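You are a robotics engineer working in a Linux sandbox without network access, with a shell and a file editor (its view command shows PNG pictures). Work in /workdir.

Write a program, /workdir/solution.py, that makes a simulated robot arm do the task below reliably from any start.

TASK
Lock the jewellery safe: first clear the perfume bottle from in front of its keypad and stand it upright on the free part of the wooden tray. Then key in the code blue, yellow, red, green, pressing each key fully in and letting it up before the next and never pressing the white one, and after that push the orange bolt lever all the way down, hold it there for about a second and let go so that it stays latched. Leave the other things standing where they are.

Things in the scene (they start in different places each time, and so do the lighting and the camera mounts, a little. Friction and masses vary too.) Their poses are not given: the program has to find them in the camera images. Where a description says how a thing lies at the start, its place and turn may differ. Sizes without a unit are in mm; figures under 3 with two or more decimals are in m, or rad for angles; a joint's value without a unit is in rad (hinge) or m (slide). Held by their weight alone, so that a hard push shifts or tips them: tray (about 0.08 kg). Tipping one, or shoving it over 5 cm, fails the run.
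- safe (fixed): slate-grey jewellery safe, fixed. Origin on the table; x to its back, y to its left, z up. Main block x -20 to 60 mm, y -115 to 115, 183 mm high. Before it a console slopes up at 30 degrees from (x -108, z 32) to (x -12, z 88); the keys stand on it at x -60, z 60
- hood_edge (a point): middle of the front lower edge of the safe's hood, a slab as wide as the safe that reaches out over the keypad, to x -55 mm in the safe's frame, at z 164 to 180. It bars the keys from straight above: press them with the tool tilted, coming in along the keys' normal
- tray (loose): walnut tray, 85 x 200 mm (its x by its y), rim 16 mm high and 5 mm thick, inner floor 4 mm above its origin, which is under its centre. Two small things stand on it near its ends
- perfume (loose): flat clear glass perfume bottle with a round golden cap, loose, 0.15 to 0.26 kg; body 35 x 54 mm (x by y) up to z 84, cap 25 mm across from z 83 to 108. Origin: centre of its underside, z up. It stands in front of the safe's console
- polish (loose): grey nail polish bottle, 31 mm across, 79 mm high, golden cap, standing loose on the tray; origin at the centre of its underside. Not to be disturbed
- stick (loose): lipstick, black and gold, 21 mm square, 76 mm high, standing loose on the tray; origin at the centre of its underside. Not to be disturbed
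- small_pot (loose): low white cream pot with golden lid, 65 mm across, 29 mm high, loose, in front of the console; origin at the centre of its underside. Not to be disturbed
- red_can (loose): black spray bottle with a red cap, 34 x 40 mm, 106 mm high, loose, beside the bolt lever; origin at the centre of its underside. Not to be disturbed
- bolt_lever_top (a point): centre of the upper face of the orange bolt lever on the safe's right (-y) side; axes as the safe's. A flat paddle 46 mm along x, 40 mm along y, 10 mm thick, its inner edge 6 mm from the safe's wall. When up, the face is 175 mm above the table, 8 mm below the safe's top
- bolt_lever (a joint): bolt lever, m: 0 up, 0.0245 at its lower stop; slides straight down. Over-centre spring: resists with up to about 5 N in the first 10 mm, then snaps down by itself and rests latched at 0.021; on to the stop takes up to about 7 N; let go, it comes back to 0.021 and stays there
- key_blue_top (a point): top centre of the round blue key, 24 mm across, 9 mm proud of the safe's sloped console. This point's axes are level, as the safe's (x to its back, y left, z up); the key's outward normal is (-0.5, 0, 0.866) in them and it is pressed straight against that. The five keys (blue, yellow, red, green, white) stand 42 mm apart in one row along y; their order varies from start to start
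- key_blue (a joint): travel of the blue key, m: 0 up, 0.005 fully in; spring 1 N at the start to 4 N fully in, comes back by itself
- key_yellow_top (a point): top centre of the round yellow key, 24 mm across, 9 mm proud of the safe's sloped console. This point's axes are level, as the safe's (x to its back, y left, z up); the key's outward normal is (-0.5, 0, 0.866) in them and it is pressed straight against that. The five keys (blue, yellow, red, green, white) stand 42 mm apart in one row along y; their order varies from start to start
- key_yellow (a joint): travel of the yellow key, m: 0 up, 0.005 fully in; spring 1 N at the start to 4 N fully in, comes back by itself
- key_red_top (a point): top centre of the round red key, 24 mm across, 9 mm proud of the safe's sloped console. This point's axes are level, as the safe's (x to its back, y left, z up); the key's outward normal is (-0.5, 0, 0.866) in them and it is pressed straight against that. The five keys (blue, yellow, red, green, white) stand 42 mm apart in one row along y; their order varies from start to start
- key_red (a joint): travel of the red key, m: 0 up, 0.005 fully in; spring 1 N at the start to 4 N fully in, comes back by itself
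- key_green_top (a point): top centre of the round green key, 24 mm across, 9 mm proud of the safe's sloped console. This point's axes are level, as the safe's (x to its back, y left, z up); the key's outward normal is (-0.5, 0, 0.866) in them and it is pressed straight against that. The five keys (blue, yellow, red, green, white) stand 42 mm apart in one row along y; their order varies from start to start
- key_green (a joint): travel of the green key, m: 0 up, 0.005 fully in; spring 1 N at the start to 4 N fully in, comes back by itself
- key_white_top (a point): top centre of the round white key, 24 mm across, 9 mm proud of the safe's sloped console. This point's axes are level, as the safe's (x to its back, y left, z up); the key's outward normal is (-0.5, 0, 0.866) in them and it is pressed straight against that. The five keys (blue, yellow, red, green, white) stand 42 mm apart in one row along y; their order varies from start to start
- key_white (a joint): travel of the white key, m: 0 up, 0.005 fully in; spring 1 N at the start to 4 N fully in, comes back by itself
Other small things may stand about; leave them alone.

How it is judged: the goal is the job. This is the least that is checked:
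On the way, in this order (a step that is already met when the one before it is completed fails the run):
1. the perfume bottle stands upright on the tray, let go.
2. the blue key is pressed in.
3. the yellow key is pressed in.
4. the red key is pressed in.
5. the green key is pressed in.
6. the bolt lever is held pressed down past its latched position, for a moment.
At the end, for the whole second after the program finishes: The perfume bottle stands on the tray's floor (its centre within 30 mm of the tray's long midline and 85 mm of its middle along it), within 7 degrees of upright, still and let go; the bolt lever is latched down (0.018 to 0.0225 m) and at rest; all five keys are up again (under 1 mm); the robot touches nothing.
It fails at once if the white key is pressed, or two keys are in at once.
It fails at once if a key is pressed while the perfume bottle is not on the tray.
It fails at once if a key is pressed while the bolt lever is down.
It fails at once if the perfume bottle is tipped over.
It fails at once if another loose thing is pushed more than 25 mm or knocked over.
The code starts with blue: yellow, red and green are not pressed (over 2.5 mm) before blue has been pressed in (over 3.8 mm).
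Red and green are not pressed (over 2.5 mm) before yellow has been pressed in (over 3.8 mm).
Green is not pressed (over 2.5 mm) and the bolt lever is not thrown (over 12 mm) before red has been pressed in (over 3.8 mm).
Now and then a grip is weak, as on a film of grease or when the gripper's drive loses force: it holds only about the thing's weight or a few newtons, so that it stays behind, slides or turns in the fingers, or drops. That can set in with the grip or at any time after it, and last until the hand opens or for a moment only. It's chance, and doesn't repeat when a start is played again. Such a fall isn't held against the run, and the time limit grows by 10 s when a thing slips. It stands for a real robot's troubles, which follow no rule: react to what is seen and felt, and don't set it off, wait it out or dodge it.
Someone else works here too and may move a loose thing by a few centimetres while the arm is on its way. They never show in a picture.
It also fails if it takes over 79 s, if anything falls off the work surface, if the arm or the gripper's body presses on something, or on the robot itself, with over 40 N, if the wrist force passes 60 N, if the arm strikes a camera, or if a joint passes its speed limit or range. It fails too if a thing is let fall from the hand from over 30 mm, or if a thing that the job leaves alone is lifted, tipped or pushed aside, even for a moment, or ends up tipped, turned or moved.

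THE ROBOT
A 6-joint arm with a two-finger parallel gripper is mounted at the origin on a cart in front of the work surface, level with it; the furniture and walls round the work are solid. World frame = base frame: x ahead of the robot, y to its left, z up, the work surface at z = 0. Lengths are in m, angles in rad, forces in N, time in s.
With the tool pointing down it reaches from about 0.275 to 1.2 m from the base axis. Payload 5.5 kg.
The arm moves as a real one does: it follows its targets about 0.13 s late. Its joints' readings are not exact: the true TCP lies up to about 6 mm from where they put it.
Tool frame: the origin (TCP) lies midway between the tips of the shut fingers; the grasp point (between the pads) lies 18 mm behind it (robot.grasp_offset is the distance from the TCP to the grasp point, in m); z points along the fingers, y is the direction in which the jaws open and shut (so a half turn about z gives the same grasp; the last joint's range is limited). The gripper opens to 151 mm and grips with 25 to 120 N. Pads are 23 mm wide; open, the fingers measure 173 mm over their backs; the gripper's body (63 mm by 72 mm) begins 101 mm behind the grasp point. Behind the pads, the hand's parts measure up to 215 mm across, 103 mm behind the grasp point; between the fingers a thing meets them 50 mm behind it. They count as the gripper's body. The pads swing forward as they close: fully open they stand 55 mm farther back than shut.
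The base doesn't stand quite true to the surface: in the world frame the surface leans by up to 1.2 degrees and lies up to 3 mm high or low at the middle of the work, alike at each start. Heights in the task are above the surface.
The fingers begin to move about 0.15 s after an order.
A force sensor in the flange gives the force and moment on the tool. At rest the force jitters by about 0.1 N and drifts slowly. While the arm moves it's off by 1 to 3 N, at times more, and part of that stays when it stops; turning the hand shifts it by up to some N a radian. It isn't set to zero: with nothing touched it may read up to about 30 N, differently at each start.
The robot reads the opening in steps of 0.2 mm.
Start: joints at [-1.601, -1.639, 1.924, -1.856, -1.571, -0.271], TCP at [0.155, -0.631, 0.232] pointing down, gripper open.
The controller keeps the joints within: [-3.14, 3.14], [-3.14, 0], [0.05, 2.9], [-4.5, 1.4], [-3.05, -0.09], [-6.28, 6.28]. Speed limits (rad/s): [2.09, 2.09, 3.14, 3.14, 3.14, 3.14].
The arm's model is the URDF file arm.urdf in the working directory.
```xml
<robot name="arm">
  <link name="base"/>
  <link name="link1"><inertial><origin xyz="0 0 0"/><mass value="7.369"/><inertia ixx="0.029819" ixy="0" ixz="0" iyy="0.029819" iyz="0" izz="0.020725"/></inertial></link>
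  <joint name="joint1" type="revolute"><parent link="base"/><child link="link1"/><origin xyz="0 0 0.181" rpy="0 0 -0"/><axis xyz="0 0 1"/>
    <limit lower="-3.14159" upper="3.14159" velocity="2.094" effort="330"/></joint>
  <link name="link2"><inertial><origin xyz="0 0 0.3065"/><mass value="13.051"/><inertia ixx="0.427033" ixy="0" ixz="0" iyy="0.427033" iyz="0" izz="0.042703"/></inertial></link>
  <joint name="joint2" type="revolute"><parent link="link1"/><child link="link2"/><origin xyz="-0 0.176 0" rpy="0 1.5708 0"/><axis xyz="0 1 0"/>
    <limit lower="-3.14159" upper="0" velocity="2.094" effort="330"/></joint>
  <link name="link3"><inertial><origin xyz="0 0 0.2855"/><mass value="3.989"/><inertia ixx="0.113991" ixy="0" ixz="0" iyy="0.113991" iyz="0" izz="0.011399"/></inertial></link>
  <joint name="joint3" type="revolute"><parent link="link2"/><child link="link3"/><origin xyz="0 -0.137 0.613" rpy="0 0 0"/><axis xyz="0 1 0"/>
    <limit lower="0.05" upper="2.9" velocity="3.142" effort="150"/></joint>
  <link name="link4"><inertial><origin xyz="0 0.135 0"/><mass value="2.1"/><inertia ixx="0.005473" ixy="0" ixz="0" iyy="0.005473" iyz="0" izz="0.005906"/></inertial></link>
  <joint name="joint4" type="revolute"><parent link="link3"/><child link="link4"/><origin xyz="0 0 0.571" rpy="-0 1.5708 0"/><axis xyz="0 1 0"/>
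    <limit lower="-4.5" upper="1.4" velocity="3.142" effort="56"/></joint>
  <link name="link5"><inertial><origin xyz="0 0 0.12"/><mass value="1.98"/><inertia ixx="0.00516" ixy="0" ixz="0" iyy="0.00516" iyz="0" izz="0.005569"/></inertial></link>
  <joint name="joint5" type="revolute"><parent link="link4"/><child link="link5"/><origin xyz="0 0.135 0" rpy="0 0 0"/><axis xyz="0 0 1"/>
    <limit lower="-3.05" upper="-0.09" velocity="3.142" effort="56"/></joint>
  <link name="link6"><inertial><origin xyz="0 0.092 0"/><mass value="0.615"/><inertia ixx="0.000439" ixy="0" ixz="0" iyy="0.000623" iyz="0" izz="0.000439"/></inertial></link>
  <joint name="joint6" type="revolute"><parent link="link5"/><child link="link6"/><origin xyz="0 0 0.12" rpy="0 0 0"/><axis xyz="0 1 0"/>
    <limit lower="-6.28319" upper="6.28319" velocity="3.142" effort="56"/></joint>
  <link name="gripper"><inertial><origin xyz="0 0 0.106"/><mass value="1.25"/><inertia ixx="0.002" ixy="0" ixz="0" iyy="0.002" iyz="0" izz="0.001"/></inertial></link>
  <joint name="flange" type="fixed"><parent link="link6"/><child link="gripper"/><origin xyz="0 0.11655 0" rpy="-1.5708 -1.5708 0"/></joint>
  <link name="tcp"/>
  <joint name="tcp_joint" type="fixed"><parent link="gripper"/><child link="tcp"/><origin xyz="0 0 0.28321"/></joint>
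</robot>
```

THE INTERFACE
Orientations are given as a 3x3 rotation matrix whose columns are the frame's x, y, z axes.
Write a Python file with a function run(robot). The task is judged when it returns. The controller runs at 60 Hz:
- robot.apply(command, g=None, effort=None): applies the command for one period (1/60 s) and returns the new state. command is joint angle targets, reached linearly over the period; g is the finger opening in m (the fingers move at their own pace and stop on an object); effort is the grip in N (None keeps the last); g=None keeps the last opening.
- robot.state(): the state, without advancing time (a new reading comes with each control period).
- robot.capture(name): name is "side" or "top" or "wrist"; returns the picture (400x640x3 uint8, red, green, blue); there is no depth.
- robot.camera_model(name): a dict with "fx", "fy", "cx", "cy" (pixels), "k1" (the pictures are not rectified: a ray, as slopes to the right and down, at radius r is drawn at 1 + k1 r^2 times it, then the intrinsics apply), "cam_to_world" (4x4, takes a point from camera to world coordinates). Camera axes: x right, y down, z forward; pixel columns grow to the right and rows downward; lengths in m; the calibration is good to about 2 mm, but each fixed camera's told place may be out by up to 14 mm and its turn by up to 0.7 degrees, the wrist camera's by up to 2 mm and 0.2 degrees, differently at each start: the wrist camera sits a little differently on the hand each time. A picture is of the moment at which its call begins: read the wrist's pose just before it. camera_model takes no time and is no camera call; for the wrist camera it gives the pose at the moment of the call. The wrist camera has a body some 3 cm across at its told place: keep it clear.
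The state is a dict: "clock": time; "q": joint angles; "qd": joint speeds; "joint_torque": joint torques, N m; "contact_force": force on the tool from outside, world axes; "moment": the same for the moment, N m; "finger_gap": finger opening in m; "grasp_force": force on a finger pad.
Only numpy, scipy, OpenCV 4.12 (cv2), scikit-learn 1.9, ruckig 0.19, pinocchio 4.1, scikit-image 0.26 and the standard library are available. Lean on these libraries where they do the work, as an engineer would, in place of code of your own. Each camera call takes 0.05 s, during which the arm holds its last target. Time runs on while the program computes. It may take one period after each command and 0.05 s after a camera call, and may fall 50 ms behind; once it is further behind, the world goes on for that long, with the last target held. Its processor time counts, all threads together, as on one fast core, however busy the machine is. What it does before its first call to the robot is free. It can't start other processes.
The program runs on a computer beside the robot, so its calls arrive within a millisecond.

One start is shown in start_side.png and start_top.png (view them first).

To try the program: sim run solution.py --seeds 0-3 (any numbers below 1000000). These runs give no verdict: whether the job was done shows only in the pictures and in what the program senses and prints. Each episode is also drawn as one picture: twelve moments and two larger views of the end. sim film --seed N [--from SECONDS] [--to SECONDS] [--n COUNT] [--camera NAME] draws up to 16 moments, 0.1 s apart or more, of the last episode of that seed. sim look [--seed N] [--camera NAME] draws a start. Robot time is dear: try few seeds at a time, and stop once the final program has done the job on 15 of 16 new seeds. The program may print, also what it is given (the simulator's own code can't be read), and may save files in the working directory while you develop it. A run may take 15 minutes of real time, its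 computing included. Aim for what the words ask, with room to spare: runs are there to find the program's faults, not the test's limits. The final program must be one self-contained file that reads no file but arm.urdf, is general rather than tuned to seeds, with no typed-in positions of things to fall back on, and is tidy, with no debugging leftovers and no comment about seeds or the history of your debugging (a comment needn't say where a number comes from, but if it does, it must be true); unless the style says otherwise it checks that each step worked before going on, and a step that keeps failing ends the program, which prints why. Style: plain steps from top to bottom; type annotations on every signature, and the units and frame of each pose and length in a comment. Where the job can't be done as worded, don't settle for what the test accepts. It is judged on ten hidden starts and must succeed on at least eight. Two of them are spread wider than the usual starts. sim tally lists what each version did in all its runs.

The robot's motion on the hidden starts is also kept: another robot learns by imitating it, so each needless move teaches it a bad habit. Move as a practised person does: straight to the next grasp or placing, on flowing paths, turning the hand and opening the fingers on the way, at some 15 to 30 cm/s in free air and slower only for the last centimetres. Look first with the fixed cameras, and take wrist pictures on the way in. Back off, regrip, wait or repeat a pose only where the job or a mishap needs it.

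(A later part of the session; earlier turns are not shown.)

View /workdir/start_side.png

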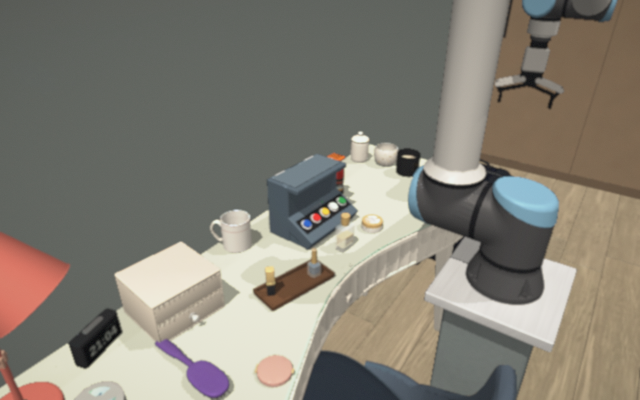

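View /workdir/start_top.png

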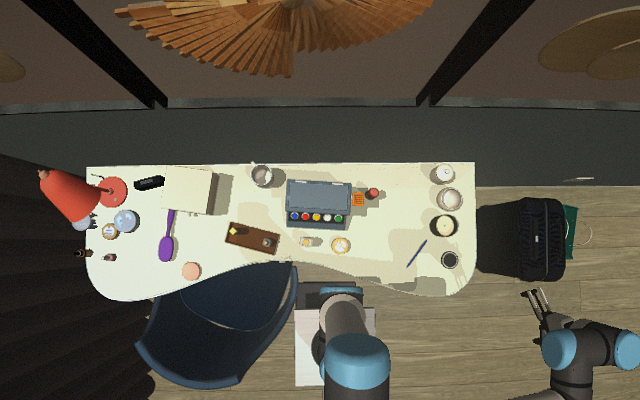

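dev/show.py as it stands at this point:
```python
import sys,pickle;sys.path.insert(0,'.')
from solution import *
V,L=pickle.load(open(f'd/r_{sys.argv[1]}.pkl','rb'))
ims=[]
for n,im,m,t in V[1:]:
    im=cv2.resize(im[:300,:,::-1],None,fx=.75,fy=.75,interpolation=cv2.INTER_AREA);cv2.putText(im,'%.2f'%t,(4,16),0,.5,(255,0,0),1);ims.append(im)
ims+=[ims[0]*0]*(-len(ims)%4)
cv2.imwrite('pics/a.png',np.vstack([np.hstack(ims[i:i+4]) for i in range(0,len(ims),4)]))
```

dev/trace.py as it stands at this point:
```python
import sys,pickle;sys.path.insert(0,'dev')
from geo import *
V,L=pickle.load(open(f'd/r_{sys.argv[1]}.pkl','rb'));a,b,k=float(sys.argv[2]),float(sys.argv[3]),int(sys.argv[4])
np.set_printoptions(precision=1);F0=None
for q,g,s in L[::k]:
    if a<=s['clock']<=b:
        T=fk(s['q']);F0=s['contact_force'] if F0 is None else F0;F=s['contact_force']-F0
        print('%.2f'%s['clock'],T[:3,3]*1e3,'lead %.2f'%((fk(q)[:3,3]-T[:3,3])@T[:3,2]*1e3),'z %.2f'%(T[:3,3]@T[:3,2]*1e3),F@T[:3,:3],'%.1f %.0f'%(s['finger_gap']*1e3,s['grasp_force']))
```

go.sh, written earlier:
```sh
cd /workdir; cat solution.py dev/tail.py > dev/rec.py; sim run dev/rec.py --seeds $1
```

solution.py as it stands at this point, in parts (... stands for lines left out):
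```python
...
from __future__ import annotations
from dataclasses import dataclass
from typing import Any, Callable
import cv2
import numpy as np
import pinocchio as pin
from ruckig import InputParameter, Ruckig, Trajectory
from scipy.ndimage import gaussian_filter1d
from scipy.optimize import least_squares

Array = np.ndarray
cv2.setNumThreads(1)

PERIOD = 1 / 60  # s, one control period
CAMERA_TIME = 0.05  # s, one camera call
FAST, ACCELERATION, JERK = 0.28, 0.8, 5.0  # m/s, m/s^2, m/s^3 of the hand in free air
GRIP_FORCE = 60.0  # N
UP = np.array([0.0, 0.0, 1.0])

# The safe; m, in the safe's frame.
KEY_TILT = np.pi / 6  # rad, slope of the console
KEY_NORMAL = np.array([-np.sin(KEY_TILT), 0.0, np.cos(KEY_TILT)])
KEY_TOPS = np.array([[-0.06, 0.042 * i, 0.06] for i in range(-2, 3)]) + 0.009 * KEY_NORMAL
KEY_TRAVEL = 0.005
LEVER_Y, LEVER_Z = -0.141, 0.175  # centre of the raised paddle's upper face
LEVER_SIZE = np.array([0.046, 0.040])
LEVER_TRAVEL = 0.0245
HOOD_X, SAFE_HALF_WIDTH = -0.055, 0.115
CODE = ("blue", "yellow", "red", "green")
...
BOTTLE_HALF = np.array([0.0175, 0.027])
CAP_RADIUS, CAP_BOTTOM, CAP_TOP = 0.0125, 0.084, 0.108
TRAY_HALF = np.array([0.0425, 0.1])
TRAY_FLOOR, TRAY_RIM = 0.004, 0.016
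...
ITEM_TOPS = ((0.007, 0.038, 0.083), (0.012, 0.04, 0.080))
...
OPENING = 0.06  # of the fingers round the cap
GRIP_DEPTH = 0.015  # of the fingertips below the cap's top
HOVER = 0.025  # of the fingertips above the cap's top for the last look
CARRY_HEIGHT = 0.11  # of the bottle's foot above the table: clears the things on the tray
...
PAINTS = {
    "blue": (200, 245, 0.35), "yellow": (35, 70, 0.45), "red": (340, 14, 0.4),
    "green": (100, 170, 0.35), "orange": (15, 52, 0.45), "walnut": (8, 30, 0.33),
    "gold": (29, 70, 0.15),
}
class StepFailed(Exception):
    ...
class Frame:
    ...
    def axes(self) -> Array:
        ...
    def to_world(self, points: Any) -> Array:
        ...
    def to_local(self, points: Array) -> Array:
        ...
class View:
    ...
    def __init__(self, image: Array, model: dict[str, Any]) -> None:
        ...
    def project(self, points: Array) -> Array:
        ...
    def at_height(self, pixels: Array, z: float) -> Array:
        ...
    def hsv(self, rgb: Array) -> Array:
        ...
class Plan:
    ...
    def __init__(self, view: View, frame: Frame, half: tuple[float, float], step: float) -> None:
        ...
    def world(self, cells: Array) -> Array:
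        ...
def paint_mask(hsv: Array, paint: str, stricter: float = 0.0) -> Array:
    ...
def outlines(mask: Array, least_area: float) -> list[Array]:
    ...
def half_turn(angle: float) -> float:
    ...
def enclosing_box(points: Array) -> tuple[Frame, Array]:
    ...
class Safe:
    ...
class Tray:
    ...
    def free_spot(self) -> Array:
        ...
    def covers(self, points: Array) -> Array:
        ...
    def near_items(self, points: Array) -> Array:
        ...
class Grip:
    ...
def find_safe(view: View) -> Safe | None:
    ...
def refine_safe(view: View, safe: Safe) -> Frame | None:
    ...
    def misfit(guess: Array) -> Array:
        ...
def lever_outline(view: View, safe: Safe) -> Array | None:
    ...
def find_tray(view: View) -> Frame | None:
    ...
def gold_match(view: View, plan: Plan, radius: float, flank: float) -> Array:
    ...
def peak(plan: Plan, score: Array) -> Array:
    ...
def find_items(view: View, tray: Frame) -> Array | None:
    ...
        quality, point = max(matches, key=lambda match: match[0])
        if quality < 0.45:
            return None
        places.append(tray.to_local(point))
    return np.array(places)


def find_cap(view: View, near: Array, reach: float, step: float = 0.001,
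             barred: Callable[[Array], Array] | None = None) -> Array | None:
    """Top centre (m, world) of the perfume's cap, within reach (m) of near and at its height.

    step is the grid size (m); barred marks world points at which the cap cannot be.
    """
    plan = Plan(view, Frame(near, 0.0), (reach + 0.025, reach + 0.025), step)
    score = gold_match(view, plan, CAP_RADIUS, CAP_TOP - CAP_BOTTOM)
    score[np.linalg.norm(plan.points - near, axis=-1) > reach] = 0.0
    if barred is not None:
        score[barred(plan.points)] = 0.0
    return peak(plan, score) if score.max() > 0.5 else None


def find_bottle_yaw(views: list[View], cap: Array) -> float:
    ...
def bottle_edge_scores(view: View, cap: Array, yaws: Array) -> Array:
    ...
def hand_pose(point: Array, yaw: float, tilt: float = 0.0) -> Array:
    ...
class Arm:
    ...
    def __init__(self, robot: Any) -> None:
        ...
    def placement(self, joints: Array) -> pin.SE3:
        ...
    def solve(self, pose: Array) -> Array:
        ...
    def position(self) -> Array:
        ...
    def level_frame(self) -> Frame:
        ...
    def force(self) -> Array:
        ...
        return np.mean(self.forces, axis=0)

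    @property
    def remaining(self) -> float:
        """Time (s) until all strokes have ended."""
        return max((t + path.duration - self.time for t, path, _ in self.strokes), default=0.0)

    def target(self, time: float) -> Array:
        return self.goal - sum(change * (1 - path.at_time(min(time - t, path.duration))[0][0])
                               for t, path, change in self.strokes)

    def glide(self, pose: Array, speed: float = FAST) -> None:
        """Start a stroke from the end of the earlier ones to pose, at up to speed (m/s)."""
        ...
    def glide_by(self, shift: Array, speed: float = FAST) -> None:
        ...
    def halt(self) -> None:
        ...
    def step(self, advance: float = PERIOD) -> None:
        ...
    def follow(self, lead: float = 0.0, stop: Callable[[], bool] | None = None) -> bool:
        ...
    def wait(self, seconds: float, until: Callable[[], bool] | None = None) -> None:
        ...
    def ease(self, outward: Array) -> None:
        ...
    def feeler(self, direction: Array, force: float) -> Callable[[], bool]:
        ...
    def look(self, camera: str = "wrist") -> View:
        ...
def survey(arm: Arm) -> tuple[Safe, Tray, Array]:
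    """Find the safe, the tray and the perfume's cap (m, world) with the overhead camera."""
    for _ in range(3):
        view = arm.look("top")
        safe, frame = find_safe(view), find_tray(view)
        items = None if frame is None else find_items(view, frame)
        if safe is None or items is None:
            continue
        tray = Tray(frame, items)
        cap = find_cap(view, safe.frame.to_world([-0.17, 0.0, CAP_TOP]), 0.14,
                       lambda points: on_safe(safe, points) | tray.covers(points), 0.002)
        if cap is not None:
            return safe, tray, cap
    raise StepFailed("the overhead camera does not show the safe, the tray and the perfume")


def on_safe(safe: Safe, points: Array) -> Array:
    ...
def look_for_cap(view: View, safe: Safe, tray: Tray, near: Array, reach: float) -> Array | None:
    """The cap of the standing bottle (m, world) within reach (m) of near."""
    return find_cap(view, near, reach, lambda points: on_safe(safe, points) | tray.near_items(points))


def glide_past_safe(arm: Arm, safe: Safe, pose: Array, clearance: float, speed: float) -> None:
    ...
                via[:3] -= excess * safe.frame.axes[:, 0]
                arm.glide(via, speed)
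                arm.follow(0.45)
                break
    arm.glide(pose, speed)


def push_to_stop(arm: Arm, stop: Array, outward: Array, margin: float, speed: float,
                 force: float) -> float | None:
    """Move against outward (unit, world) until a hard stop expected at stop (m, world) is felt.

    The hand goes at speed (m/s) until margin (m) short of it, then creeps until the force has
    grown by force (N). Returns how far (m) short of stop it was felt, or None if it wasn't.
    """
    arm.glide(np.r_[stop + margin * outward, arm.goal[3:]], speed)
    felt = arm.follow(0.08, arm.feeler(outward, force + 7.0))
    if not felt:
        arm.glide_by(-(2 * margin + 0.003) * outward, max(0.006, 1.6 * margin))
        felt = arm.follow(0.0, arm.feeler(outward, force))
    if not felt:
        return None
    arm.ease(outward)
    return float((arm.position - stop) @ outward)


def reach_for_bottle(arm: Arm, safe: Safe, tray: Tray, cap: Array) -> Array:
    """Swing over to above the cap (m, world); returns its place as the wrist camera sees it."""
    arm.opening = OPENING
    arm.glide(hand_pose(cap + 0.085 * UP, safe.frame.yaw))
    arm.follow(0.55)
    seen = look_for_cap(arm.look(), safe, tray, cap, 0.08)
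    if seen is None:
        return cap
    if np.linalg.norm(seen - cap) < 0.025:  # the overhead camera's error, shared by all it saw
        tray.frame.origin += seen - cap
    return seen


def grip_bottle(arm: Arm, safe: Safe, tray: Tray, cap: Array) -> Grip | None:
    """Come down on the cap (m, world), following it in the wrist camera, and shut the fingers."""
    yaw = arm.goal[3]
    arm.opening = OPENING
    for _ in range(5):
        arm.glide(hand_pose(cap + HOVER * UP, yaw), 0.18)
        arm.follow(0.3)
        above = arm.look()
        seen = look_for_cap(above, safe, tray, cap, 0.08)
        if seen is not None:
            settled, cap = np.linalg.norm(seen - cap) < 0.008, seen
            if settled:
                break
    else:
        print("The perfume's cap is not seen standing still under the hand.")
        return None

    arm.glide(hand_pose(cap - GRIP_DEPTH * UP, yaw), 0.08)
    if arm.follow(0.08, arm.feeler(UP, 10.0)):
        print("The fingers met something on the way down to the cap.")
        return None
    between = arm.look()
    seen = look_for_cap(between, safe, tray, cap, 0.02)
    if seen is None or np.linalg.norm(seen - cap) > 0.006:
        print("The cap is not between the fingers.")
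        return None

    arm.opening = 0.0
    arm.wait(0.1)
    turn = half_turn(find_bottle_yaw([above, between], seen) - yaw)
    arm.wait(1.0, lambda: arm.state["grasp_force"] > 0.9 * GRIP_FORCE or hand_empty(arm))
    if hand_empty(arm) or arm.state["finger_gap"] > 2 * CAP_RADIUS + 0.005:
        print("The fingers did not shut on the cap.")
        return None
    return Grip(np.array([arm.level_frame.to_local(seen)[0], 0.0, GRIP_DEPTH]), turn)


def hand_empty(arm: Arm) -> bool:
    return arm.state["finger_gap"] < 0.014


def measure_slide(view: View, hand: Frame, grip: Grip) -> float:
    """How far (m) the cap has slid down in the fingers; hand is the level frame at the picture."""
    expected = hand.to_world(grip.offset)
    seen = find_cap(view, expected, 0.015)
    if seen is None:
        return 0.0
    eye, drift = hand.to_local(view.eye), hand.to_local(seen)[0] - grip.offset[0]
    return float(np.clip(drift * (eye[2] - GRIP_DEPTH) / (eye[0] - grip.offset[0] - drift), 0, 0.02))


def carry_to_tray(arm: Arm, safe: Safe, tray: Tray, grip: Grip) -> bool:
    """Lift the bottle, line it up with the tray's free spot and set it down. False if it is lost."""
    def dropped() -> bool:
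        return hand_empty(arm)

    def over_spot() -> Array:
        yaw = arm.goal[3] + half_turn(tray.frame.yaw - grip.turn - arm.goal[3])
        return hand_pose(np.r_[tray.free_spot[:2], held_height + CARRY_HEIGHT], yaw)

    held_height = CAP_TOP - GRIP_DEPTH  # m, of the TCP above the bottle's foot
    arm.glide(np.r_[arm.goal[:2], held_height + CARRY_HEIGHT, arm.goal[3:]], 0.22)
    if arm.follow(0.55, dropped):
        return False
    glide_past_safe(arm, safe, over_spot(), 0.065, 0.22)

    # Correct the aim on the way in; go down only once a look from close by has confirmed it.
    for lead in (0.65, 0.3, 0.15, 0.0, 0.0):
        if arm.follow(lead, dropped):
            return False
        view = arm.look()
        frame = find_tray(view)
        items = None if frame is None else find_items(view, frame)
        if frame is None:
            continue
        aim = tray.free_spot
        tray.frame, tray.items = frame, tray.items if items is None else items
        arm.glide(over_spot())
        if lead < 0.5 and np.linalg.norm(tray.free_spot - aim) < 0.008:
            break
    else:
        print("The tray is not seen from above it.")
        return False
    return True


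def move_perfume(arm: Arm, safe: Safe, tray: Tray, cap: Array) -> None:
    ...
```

```bash
cd /workdir; python - <<'E'
s=open('solution.py').read()
s=s[:s.index('def carry_to_tray')]
s=s.replace('''def find_cap(view: View, near: Array, reach: float, step: float = 0.001,
             barred: Callable[[Array], Array] | None = None) -> Array | None:''','''def find_cap(view: View, near: Array, reach: float,
             barred: Callable[[Array], Array] | None = None) -> Array | None:''').replace('''    step is the grid size (m); barred marks world points at which the cap cannot be.
    """
''','''    barred marks world points at which the cap cannot be.
    """
    step = 0.001 if reach < 0.1 else 0.002  # m
''').replace("tray.covers(points), 0.002)","tray.covers(points))")
s=s.replace('''    return find_cap(view, near, reach, lambda points: on_safe(safe, points) | tray.near_items(points))
''','''    near = np.r_[near[:2], CAP_TOP + TRAY_FLOOR * tray.covers(near)]
    return find_cap(view, near, reach, lambda p: on_safe(safe, p) | tray.near_items(p))
''')
a=s.index('def push_to_stop');b=s.index('def reach_for_bottle')
s=s[:a]+'''def push_to_stop(arm: Arm, stop: Array, outward: Array, margin: float, force: float,
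                 abort: Callable[[], bool] = lambda: False) -> float | None:
    """Move against outward (unit, world) until a hard stop expected at stop (m, world) is felt.

    From margin (m) short of it the hand creeps until the force has grown by force (N).
    Returns how far (m) short of stop it was felt; None if it wasn't, or if abort() came true.
    """
    early = arm.feeler(outward, force + 7.0)
    arm.glide(np.r_[stop + margin * outward, arm.goal[3:]], SLOW)
    halted = arm.follow(0.06, lambda: early() or abort())
    if not halted:
        touch = arm.feeler(outward, force)
        arm.glide_by(-(2 * margin + 0.003) * outward, 1.8 * margin)
        halted = arm.follow(0.0, lambda: touch() or abort())
    if not halted or abort():
        return None
    arm.ease(outward)
    return float((arm.position - stop) @ outward)


'''+s[b:]
s=s.replace("< 0.014","< 0.016").replace("GRIP_FORCE = 60.0","SLOW = 0.07  # m/s, for the last centimetres\nGRIP_FORCE = 60.0").replace("GRIP_DEPTH * UP, yaw), 0.08)","GRIP_DEPTH * UP, yaw), SLOW)")
s=s.replace('''def measure_slide(view: View, hand: Frame, grip: Grip) -> float:
    """How far (m) the cap has slid down in the fingers; hand is the level frame at the picture."""
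''','''def measure_slide(arm: Arm, grip: Grip) -> float:
    """How far (m) the cap has slid down in the fingers, by its shift in the wrist picture."""
    view = arm.look()
    hand = arm.level_frame
''')
s+='''def carry_over_tray(arm: Arm, safe: Safe, tray: Tray, grip: Grip) -> bool:
    """Lift the bottle and line it up above the tray's free spot. False if it is lost on the way."""
    height = CARRY_HEIGHT + CAP_TOP - GRIP_DEPTH  # m, of the TCP

    def over_spot() -> Array:
        yaw = arm.goal[3] + half_turn(tray.frame.yaw - grip.turn - arm.goal[3])
        spot = Frame(np.r_[tray.free_spot[:2], height], yaw)
        return hand_pose(spot.to_world([-grip.offset[0], 0.0, 0.0]), yaw)

    arm.glide_by((height - arm.goal[2]) * UP, CARRY)
    if arm.follow(0.55, arm.hand_empty):
        return False
    glide_past_safe(arm, safe, over_spot(), 0.065, CARRY)

    # Correct the aim on the way in, until a look from close by agrees with it.
    seen = False
    for lead in (0.65, 0.3, 0.15, 0.0):
        if arm.follow(lead, arm.hand_empty):
            return False
        view = arm.look()
        frame = find_tray(view)
        if frame is not None:
            aim, items, seen = tray.free_spot, find_items(view, frame), True
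            tray.frame, tray.items = frame, tray.items if items is None else items
            arm.glide(over_spot())
            if lead < 0.5 and np.linalg.norm(tray.free_spot - aim) < 0.008:
                break
    if not seen:
        raise StepFailed("the wrist camera does not show the tray")
    return True


def put_on_tray(arm: Arm, safe: Safe, tray: Tray, grip: Grip) -> None:
    """Carry the bottle over and lower it until it stands on the tray's floor, or is lost."""
    standing = TRAY_FLOOR + CAP_TOP - GRIP_DEPTH  # m, the TCP's height when the bottle stands
    for _ in range(2):
        if not carry_over_tray(arm, safe, tray, grip):
            return
        arm.glide_by((standing + 0.035 - arm.goal[2]) * UP, CARRY)
        if arm.follow(0.33, arm.hand_empty):
            return
        slide = measure_slide(arm, grip)
        stop = np.r_[arm.goal[:2], standing + slide]
        short = push_to_stop(arm, stop, UP, 0.007, 5.0, arm.hand_empty)
        print('DBG slide',slide,'short',short,grip,tray)
        if arm.hand_empty():
            return
        if short is not None and (short < 0.008 or short + slide - measure_slide(arm, grip) < 0.008):
            return
        print("The bottle did not come down on the tray's floor.")
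    raise StepFailed("the perfume cannot be set down on the tray")


def let_go(arm: Arm, safe: Safe, tray: Tray) -> Array:
    """Open the fingers, rise clear of the cap and return where the cap stands (m, world)."""
    lost = arm.hand_empty()
    arm.opening = OPENING
    arm.wait(1.0, lambda: arm.state["finger_gap"] > 2 * CAP_RADIUS + 0.004)
    arm.glide_by(max(CAP_TOP + 0.05 - arm.goal[2], 0.0) * UP)
    if lost:
        print("The bottle slipped from the fingers.")
        arm.wait(0.5)  # for it to stop rocking
    arm.follow(0.3)
    for camera, reach in (("wrist", 0.09), ("wrist", 0.15), ("side", 0.15)):
        cap = look_for_cap(arm.look(camera), safe, tray, arm.position, reach)
        if cap is not None:
            return cap
    raise StepFailed("the perfume is no longer seen standing")


def move_perfume(arm: Arm, safe: Safe, tray: Tray, cap: Array) -> None:
    """Stand the perfume, whose cap is at about cap (m, world), on the tray's free spot."""
    cap = reach_for_bottle(arm, safe, tray, cap)
    for _ in range(4):
        grip = grip_bottle(arm, safe, tray, cap)
        if grip is not None:
            put_on_tray(arm, safe, tray, grip)
        cap = let_go(arm, safe, tray)
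        print('DBG placed',cap-tray.free_spot,arm.state['clock'])
        if np.linalg.norm((cap - tray.free_spot)[:2]) < 0.009:
            return
    raise StepFailed("the perfume does not get onto the tray")


def face_keypad(arm: Arm, safe: Safe, colour: str) -> None:
    """Go to before the key of that colour, shutting the fingers, and measure the keypad."""
    before = safe.frame.to_world(KEY_TOPS[safe.slots[colour]] + 0.11 * KEY_NORMAL)
    # Not yet the whole tilt: this far back it would fold the wrist in over the base.
    glide_past_safe(arm, safe, hand_pose(before, safe.frame.yaw, 0.65 * KEY_TILT), 0.04, FAST)
    arm.wait(0.15)
    arm.opening = 0.0
    for lead in (0.33, 0.15, 0.0, 0.0):
        arm.follow(lead)
        frame = refine_safe(arm.look(), safe)
        print('DBG safe',frame,safe)
        if frame is not None:
            safe.frame = frame
            return
    raise StepFailed("the wrist camera does not show the four coloured keys")


def press_key(arm: Arm, safe: Safe, colour: str) -> None:
    """Press one key along its normal to its stop and start back off it."""
    normal = safe.frame.axes @ KEY_NORMAL
    for _ in range(2):
        top = safe.frame.to_world(KEY_TOPS[safe.slots[colour]])
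        clear = hand_pose(top + 0.016 * normal, safe.frame.yaw, KEY_TILT)
        arm.glide(clear, 0.22)
        arm.follow(0.22)
        short = push_to_stop(arm, top - KEY_TRAVEL * normal, normal, 0.003, 7.0)
        print('DBG',colour,short,arm.state['clock'])
        arm.glide(clear)
        arm.follow(0.28)
        if short is not None and short < 0.004:
            safe.frame.origin += short * normal
            return
        print(f"The {colour} key's stop was not felt where it should be.")
        face_keypad(arm, safe, colour)
    raise StepFailed(f"the {colour} key does not go in")


def reach_for_lever(arm: Arm, safe: Safe) -> Array:
    """Come out from under the hood to above the lever; returns the point to press (m, world)."""
    here = safe.frame.to_local(arm.goal[:3])
    out = safe.frame.to_world([HOOD_X - 0.055, 0.8 * here[1] + 0.2 * LEVER_Y, LEVER_Z + 0.035])
    arm.glide(hand_pose(out, safe.frame.yaw, KEY_TILT))
    arm.follow(0.4)
    lever = np.array([safe.lever_x, LEVER_Y, LEVER_Z])  # m, safe frame
    arm.glide(hand_pose(safe.frame.to_world(lever + 0.035 * UP), safe.frame.yaw))
    arm.follow(0.55)
    outline = lever_outline(arm.look(), safe)
    if outline is not None:
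      print('DBG lever',outline.min(0),outline.max(0))
    if outline is not None and np.abs(np.ptp(outline[:, :2], axis=0) - LEVER_SIZE).max() < 0.008:
        lever = (outline.min(axis=0) + outline.max(axis=0)) / 2
    # Press a little outboard of the middle, to keep the fingers off the safe's wall.
    return safe.frame.to_world(lever - [0.0, 0.003, 0.0])


def throw_bolt(arm: Arm, safe: Safe) -> None:
    """Push the lever to its lower stop, hold it there for a second, let go and see it stay down."""
    top = reach_for_lever(arm, safe)
    for _ in range(2):
        arm.glide(hand_pose(top + 0.03 * UP, safe.frame.yaw))
        arm.follow(0.25)
        short = push_to_stop(arm, top - LEVER_TRAVEL * UP, UP, 0.004, 10.0)
        print('DBG lever',short,arm.state['clock'])
        at_stop = short is not None and short < 0.006
        if at_stop:
            arm.wait(1.1)
        arm.glide(hand_pose(top + 0.04 * UP, safe.frame.yaw), 0.2)
        arm.follow()
        outline = lever_outline(arm.look(), safe)
        if outline is not None:
          print('DBG lever',outline.min(0),outline.max(0))
        if at_stop:
            return
        print("The lever did not latch.")
    raise StepFailed("the bolt lever does not stay down")


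def run(robot: Any) -> None:
    arm = Arm(robot)
    try:
        safe, tray, cap = survey(arm)
        move_perfume(arm, safe, tray, cap)
        face_keypad(arm, safe, CODE[0])
        for colour in CODE:
            press_key(arm, safe, colour)
        throw_bolt(arm, safe)
    except StepFailed as failure:
        arm.follow()
        print(f"Stopped: {failure}.")
    else:
        print("The perfume is on the tray, the code is in and the bolt is latched.")
'''
s=s.replace('''def hand_empty(arm: Arm) -> bool:
    return arm.state["finger_gap"] < 0.016


''','').replace("hand_empty(arm)","arm.hand_empty()").replace('''    def target(self''','''    def hand_empty(self) -> bool:
        """Whether the fingers have shut further than the cap lets them."""
        return self.state["finger_gap"] < 0.016

    def target(self''').replace("SLOW = 0.07  # m/s, for the last centimetres","CARRY, SLOW = 0.22, 0.07  # m/s, with the bottle and for the last centimetres")
open('solution.py','w').write(s)
E
sh dev/go.sh 1,3,12,14
```

```text
seed 1: ran (24.6 s)
  peaks (forces smoothed over 0.04 s; joint_speed as a share of its limit): {'wrist_N': 16.25, 'joint_speed': 0.43}
  printed:
    DBG slide 0.0026174507748762117 short -0.002860315151301973 Grip(offset=array([-0.0006,  0.    ,  0.015 ]), turn=np.float64(0.1047197551196597)) Tray(frame=Frame(origin=array([0.4668, 0.3629, 0.    ]), yaw=np.float64(0.25419661216394807)), items=array([[-0.0037, -0.08  ,  0.08  ],
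           [-0.    ,  0.0725,  0.083 ]]))
    DBG placed [0.0015 0.0005 0.108 ] 9.15
    DBG safe Frame(origin=array([0.5884, 0.0773, 0.0049]), yaw=np.float64(0.049417796287558206)) Safe(frame=Frame(origin=array([0.5748, 0.0983, 0.    ]), yaw=np.float64(0.05235987755982989)), lever_x=np.float64(0.003999999999999993), slots={'blue': np.int64(1), 'yellow': np.int64(3), 'red': np.int64(2), 'green': np.int64(4)})
    DBG blue 0.001139659939838606 12.1833
    DBG yellow -0.0006585767109191698 14.3167
    DBG red 0.0003385499829099952 16.1
    DBG green -0.0005654945475859955 18.2167
    DBG lever [-0.02   -0.1605  0.175 ] [ 0.0255 -0.119   0.175 ]
    DBG lever 0.0026972384074592792 21.4
    DBG lever [-0.0105 -0.158   0.175 ] [ 0.0315 -0.1215  0.175 ]
    The perfume is on the tray, the code is in and the bolt is latched.
    tag 4245454
seed 3: ran (25.98 s)
  peaks (forces smoothed over 0.04 s; joint_speed as a share of its limit): {'wrist_N': 16.25, 'joint_speed': 0.51}
  printed:
    DBG slide 0.0018948286317546062 short -0.0046966410268586 Grip(offset=array([-0.0003,  0.    ,  0.015 ]), turn=np.float64(0.296705972839036)) Tray(frame=Frame(origin=array([0.3958, 0.3946, 0.    ]), yaw=np.float64(-0.22749947085558286)), items=array([[ 0.0025, -0.0763,  0.08  ],
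           [-0.0042,  0.0421,  0.083 ]]))
    DBG placed [ 0.0002 -0.0027  0.108 ] 9.4667
    DBG safe Frame(origin=array([ 0.5893, -0.0463,  0.0056]), yaw=np.float64(0.27192960730090515)) Safe(frame=Frame(origin=array([ 0.5882, -0.0534,  0.    ]), yaw=np.float64(0.2792526803190927)), lever_x=np.float64(0.003999999999999993), slots={'blue': np.int64(0), 'yellow': np.int64(4), 'red': np.int64(2), 'green': np.int64(3)})
    DBG blue 0.00139357395218268 13.3
    DBG yellow -0.0013682254976768958 15.9333
    DBG red 0.000712154845669655 17.8333
    DBG green -0.00037152094940482583 19.7333
    DBG lever [-0.0195 -0.16    0.175 ] [ 0.0265 -0.1185  0.175 ]
    DBG lever 0.00299612567571797 22.7833
    DBG lever [-0.0095 -0.157   0.175 ] [ 0.033  -0.1205  0.175 ]
    The perfume is on the tray, the code is in and the bolt is latched.
    tag 4316840
seed 12: ran (24.97 s)
  peaks (forces smoothed over 0.04 s; joint_speed as a share of its limit): {'wrist_N': 16.08, 'joint_speed': 0.51}
  printed:
    DBG slide 0.001546418891302684 short -0.0015331264780280712 Grip(offset=array([-0.0006,  0.    ,  0.015 ]), turn=np.float64(-0.3141592653589793)) Tray(frame=Frame(origin=array([0.5515, 0.3376, 0.    ]), yaw=np.float64(0.15702147589918503)), items=array([[-0.0045, -0.0628,  0.083 ],
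           [-0.0045,  0.0503,  0.08  ]]))
    DBG placed [0.0011 0.001  0.108 ] 9.0667
    DBG safe Frame(origin=array([0.6444, 0.054 , 0.0073]), yaw=np.float64(0.0011693984075853714)) Safe(frame=Frame(origin=array([0.6401, 0.0681, 0.    ]), yaw=np.float64(0.0)), lever_x=np.float64(0.003999999999999993), slots={'blue': np.int64(0), 'yellow': np.int64(4), 'red': np.int64(2), 'green': np.int64(1)})
    DBG blue 0.0004327256387479072 12.35
    DBG yellow -0.0008309740994779808 14.8833
    DBG red 0.00044592398534344104 16.8333
    DBG green 0.0001743444932550928 18.6333
    DBG lever [-0.026  -0.1635  0.175 ] [ 0.0255 -0.1195  0.175 ]
    DBG lever 0.0010787927656601692 21.7667
    DBG lever [-0.01   -0.1575  0.175 ] [ 0.032 -0.121  0.175]
    The perfume is on the tray, the code is in and the bolt is latched.
    tag 4052326
seed 14: ran (24.95 s)
  peaks (forces smoothed over 0.04 s; joint_speed as a share of its limit): {'wrist_N': 15.43, 'joint_speed': 0.47}
  printed:
    DBG slide 0.0009708136134895267 short -0.0027775267052156938 Grip(offset=array([-0.0005,  0.    ,  0.015 ]), turn=np.float64(-0.3141592653589793)) Tray(frame=Frame(origin=array([0.4274, 0.262 , 0.    ]), yaw=np.float64(0.22977058134368877)), items=array([[ 0.0031, -0.0794,  0.08  ],
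           [-0.0056,  0.0387,  0.083 ]]))
    DBG placed [0.0012 0.0004 0.108 ] 8.9667
    DBG safe Frame(origin=array([ 0.5438, -0.1539,  0.0052]), yaw=np.float64(0.29901850430204785)) Safe(frame=Frame(origin=array([ 0.5429, -0.1346,  0.    ]), yaw=np.float64(0.3141592653589793)), lever_x=np.float64(0.003999999999999993), slots={'blue': np.int64(0), 'yellow': np.int64(2), 'red': np.int64(4), 'green': np.int64(3)})
    DBG blue 0.0011224188381574799 12.7333
    DBG yellow -0.0005265818293737244 14.85
    DBG red -0.00041689203921215585 16.9667
    DBG green 0.00018919032591718289 18.7833
    DBG lever [-0.019  -0.1595  0.175 ] [ 0.0265 -0.1185  0.175 ]
    DBG lever 0.003484440640573072 21.75
    DBG lever [-0.0125 -0.157   0.175 ] [ 0.033  -0.1205  0.175 ]
    The perfume is on the tray, the code is in and the bolt is latched.
    tag 4038510
seed 1 drawn, picture: /workdir/pics/film_31_1.png
seed 3 drawn, picture: /workdir/pics/film_31_3.png
seed 12 drawn, picture: /workdir/pics/film_31_12.png
seed 14 drawn, picture: /workdir/pics/film_31_14.png
4 run
```

View /workdir/pics/film_31_14.png

```bash
cd /workdir; python dev/show.py 4052326; python dev/trace.py 4038510 20.4 23.4 4; python dev/trace.py 4038510 11.7 13.0 3; sim tally
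```

View /workdir/pics/a.png

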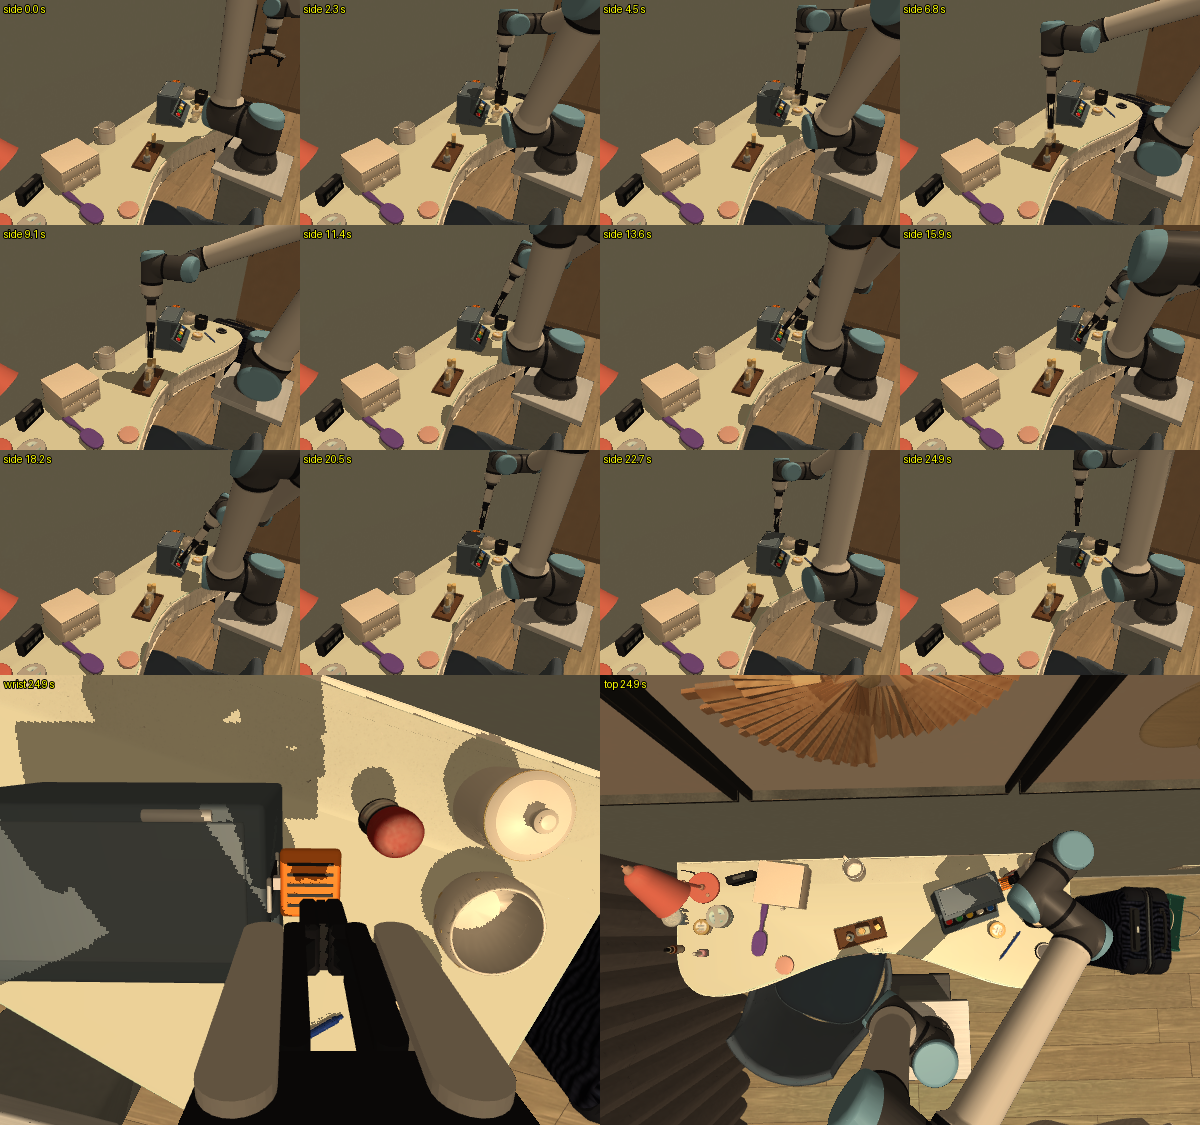

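```text
20.45 [ 533.9 -249.7  215.8] lead 4.87 z -132.57 [0. 0. 0.] -0.0 0
20.52 [ 548.  -259.8  215.5] lead 5.36 z -152.74 [ 0.6  1.9 -1. ] 0.0 0
20.58 [ 561.1 -269.1  214.3] lead 4.67 z -170.70 [2.6 2.5 0.1] 0.0 0
20.65 [ 571.9 -276.6  212.4] lead 2.75 z -185.29 [ 2.9  3.  -0.1] 0.0 0
20.72 [ 579.8 -282.1  211. ] lead 2.68 z -196.31 [ 2.1  3.  -0.6] 0.0 0
20.78 [ 585.  -285.7  209.6] lead 4.93 z -202.76 [ 0.7  2.3 -0.6] 0.0 0
20.85 [ 587.8 -287.6  207.1] lead 6.95 z -204.20 [ 1.3  2.  -1.2] 0.0 0
20.92 [ 588.8 -288.3  203.3] lead 7.84 z -202.14 [ 0.7  2.  -0.7] 0.0 0
20.98 [ 589.  -288.4  198.8] lead 8.02 z -198.47 [ 0.7  1.6 -0.4] 0.0 0
21.05 [ 589.  -288.5  194.3] lead 8.13 z -194.12 [ 0.2  1.7 -1.1] 0.0 0
21.12 [ 589.  -288.5  189.6] lead 8.13 z -189.58 [ 0.3  0.8 -0.5] 0.0 0
21.18 [ 589.  -288.6  185. ] lead 8.19 z -184.95 [-0.2  1.4 -0.4] 0.0 0
21.25 [ 589.1 -288.7  180.5] lead 8.41 z -180.28 [-1.3  0.1 -6. ] -0.0 3
21.32 [ 589.2 -288.7  176. ] lead 8.53 z -175.62 [ 0.6  1.3 -2.5] -0.0 1
21.38 [ 589.1 -288.6  171.1] lead 7.91 z -170.98 [-0.   1.5 -0.1] -0.0 0
21.45 [ 589.  -288.5  166.5] lead 5.87 z -166.56 [0.6 1.7 0. ] 0.0 0
21.52 [ 588.9 -288.4  162.9] lead 2.94 z -163.14 [-0.1  2.3  0. ] 0.0 0
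21.58 [ 588.9 -288.5  161.1] lead 1.50 z -161.20 [-0.5  0.6 -3.5] -0.0 2
21.65 [ 589.  -288.6  160.3] lead 1.17 z -160.27 [-1.2 -0.9 -5.4] -0.0 3
21.72 [ 589.  -288.6  159.8] lead 1.15 z -159.67 [-1.6 -1.2 -6.9] -0.0 3
21.78 [ 589.1 -288.6  159.4] lead 0.25 z -159.23 [ -4.9  -5.1 -16.9] 0.0 8
21.85 [ 589.1 -288.6  159.6] lead 0.38 z -159.31 [ -3.6  -3.4 -11.4] 0.0 5
21.92 [ 589.1 -288.6  159.6] lead 0.41 z -159.38 [-3.1 -2.3 -9.4] -0.0 4
21.98 [ 589.1 -288.6  159.6] lead 0.44 z -159.39 [-2.7 -2.1 -9. ] -0.0 4
22.05 [ 589.  -288.6  159.6] lead 0.41 z -159.40 [-2.6 -2.2 -8.9] -0.0 4
22.12 [ 589.1 -288.6  159.6] lead 0.43 z -159.42 [-2.5 -2.1 -9. ] -0.0 4
22.18 [ 589.1 -288.6  159.6] lead 0.43 z -159.41 [-2.7 -2.3 -8.8] -0.0 4
22.25 [ 589.  -288.6  159.6] lead 0.43 z -159.42 [-2.8 -2.1 -9.1] -0.0 4
22.32 [ 589.1 -288.6  159.6] lead 0.42 z -159.40 [-2.7 -2.4 -8.9] -0.0 4
22.38 [ 589.  -288.6  159.6] lead 0.42 z -159.41 [-2.5 -2.2 -9.1] -0.0 4
22.45 [ 589.  -288.6  159.6] lead 0.40 z -159.41 [-2.7 -1.9 -9. ] -0.0 4
22.52 [ 589.1 -288.6  159.6] lead 0.41 z -159.40 [-2.4 -2.1 -8.9] -0.0 4
22.58 [ 589.  -288.6  159.6] lead 0.41 z -159.42 [-2.6 -2.4 -8.9] -0.0 4
22.65 [ 589.1 -288.6  159.6] lead 0.44 z -159.41 [-2.6 -2.2 -8.8] -0.0 4
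22.72 [ 589.1 -288.6  159.6] lead 0.41 z -159.41 [-2.6 -2.1 -9. ] -0.0 4
22.78 [ 589.1 -288.6  159.6] lead 0.42 z -159.41 [-2.7 -2.1 -9. ] -0.0 4
22.85 [ 589.  -288.6  159.6] lead 0.40 z -159.41 [-2.6 -2.3 -8.8] -0.0 4
22.92 [ 589.  -288.6  159.6] lead 0.17 z -159.42 [-2.5 -2.1 -8.8] -0.0 4
22.98 [ 589.  -288.6  159.7] lead -1.45 z -159.55 [-1.6 -1.5 -6.4] -0.0 3
23.05 [ 588.9 -288.5  160.5] lead -5.31 z -160.52 [-1.  -0.2 -4. ] -0.0 2
23.12 [ 588.9 -288.4  163.2] lead -10.65 z -163.41 [0.3 0.6 0.2] -0.0 0
23.18 [ 588.8 -288.3  168.6] lead -15.45 z -169.16 [0.1 1.2 1.2] -0.0 0
23.25 [ 588.8 -288.4  176.9] lead -18.19 z -177.47 [-0.3  1.4  0.5] 0.0 0
23.32 [ 588.9 -288.5  187. ] lead -18.42 z -187.38 [-0.1  2.1 -0.1] -0.0 0
23.38 [ 589.  -288.6  197.6] lead -16.05 z -197.63 [ 0.1  2.4 -0.7] 0.0 0
11.72 [ 482.1 -254.2  116.9] lead 20.53 z 62.12 [0. 0. 0.] 0.0 0
11.77 [ 486.6 -254.5  108.7] lead 17.39 z 79.06 [-1.2  0.1  1.2] 0.0 0
11.82 [ 490.5 -254.7  101.5] lead 13.55 z 93.81 [-0.3  0.1  1.7] -0.0 0
11.87 [ 493.7 -254.9   95.8] lead 10.07 z 105.71 [-0.9 -1.7  1.2] 0.0 0
11.92 [ 496.1 -255.    91.5] lead 8.01 z 114.57 [-1.1 -0.8  1.1] 0.0 0
11.97 [ 498.  -255.1   88.3] lead 7.49 z 120.93 [-0.4 -0.5  0.9] 0.0 0
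12.02 [ 499.7 -254.9   85.4] lead 7.61 z 125.74 [-0.9 -0.3 -0.7] 0.0 0
12.07 [ 501.4 -254.7   82.6] lead 7.83 z 129.79 [-0.8 -0.3 -0.2] 0.0 0
12.12 [ 503.  -254.3   79.7] lead 7.40 z 133.52 [-0.1 -1.  -0.3] 0.0 0
12.17 [ 504.6 -253.8   76.9] lead 5.91 z 136.91 [-0.4 -1.1  0.4] 0.0 0
12.22 [ 505.9 -253.4   74.5] lead 3.75 z 139.72 [-0.2 -0.8  0.9] 0.0 0
12.27 [ 506.8 -253.1   72.9] lead 2.02 z 141.64 [-0.1 -0.7 -1.1] 0.0 1
12.32 [ 507.4 -253.    72. ] lead 1.23 z 142.75 [-0.4 -0.9 -2.2] -0.0 1
12.37 [ 507.7 -252.9   71.5] lead 0.91 z 143.37 [-0.4 -0.9 -2.9] -0.0 1
12.42 [ 507.9 -252.9   71.1] lead 0.78 z 143.80 [-0.7 -1.2 -3.2] -0.0 1
12.47 [ 508.1 -252.9   70.9] lead 0.73 z 144.14 [-0.4 -1.5 -3.2] -0.0 2
12.52 [ 508.2 -252.8   70.6] lead 0.70 z 144.43 [-0.3 -1.7 -3.6] -0.0 2
12.57 [ 508.3 -252.8   70.4] lead 0.69 z 144.72 [-0.3 -1.7 -3.2] -0.0 2
12.62 [ 508.5 -252.7   70.2] lead 0.70 z 144.99 [-0.4 -1.7 -3.6] -0.0 2
12.67 [ 508.6 -252.7   69.9] lead 0.70 z 145.27 [-0.6 -1.6 -4. ] -0.0 2
12.72 [ 508.7 -252.7   69.7] lead 0.71 z 145.54 [-0.6 -2.1 -4.9] -0.0 3
12.77 [ 508.9 -252.7   69.5] lead 0.13 z 145.79 [ -1.3  -4.7 -12.1] 0.0 6
12.82 [ 508.9 -252.7   69.5] lead -0.35 z 145.81 [ -1.6  -5.8 -13.5] 0.0 7
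12.87 [ 508.8 -252.7   69.6] lead -1.69 z 145.61 [-1.3 -4.4 -8.1] 0.0 4
12.92 [ 508.5 -252.7   70.1] lead -4.00 z 145.03 [-0.8 -1.9 -3.3] -0.0 2
12.97 [ 507.8 -252.9   71.3] lead -6.32 z 143.61 [-0.8 -1.4 -2.1] -0.0 1
version 1, dev/probe.py: 2 runs, on seeds 0-1; peak wrist force 0 N, highest fall 0 mm, largest shift of a thing to be left alone 0 mm
version 2, dev/probe.py: 14 runs, on seeds 2-15; peak wrist force 0 N, highest fall 0 mm, largest shift of a thing to be left alone 0 mm
version 3, dev/e1.py: 1 runs, on seeds 0; peak wrist force 2 N, highest fall 0 mm, largest shift of a thing to be left alone 0 mm
version 4, dev/e2.py: 8 runs, on seeds 1,3,6,9-11,14-15; peak wrist force 3 N, highest fall 0 mm, largest shift of a thing to be left alone 0 mm
version 5, dev/rec.py: 1 runs, on seeds 0; peak wrist force 60 N, highest fall 0 mm, largest shift of a thing to be left alone 0 mm
version 6, dev/rec.py: 1 runs, on seeds 0; peak wrist force 28 N, highest fall 0 mm, largest shift of a thing to be left alone 0 mm
version 7, dev/rec.py: 4 runs, on seeds 1,3,12,14; peak wrist force 16 N, highest fall 0 mm, largest shift of a thing to be left alone 0 mm
The program as it stands hasn't run.
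```

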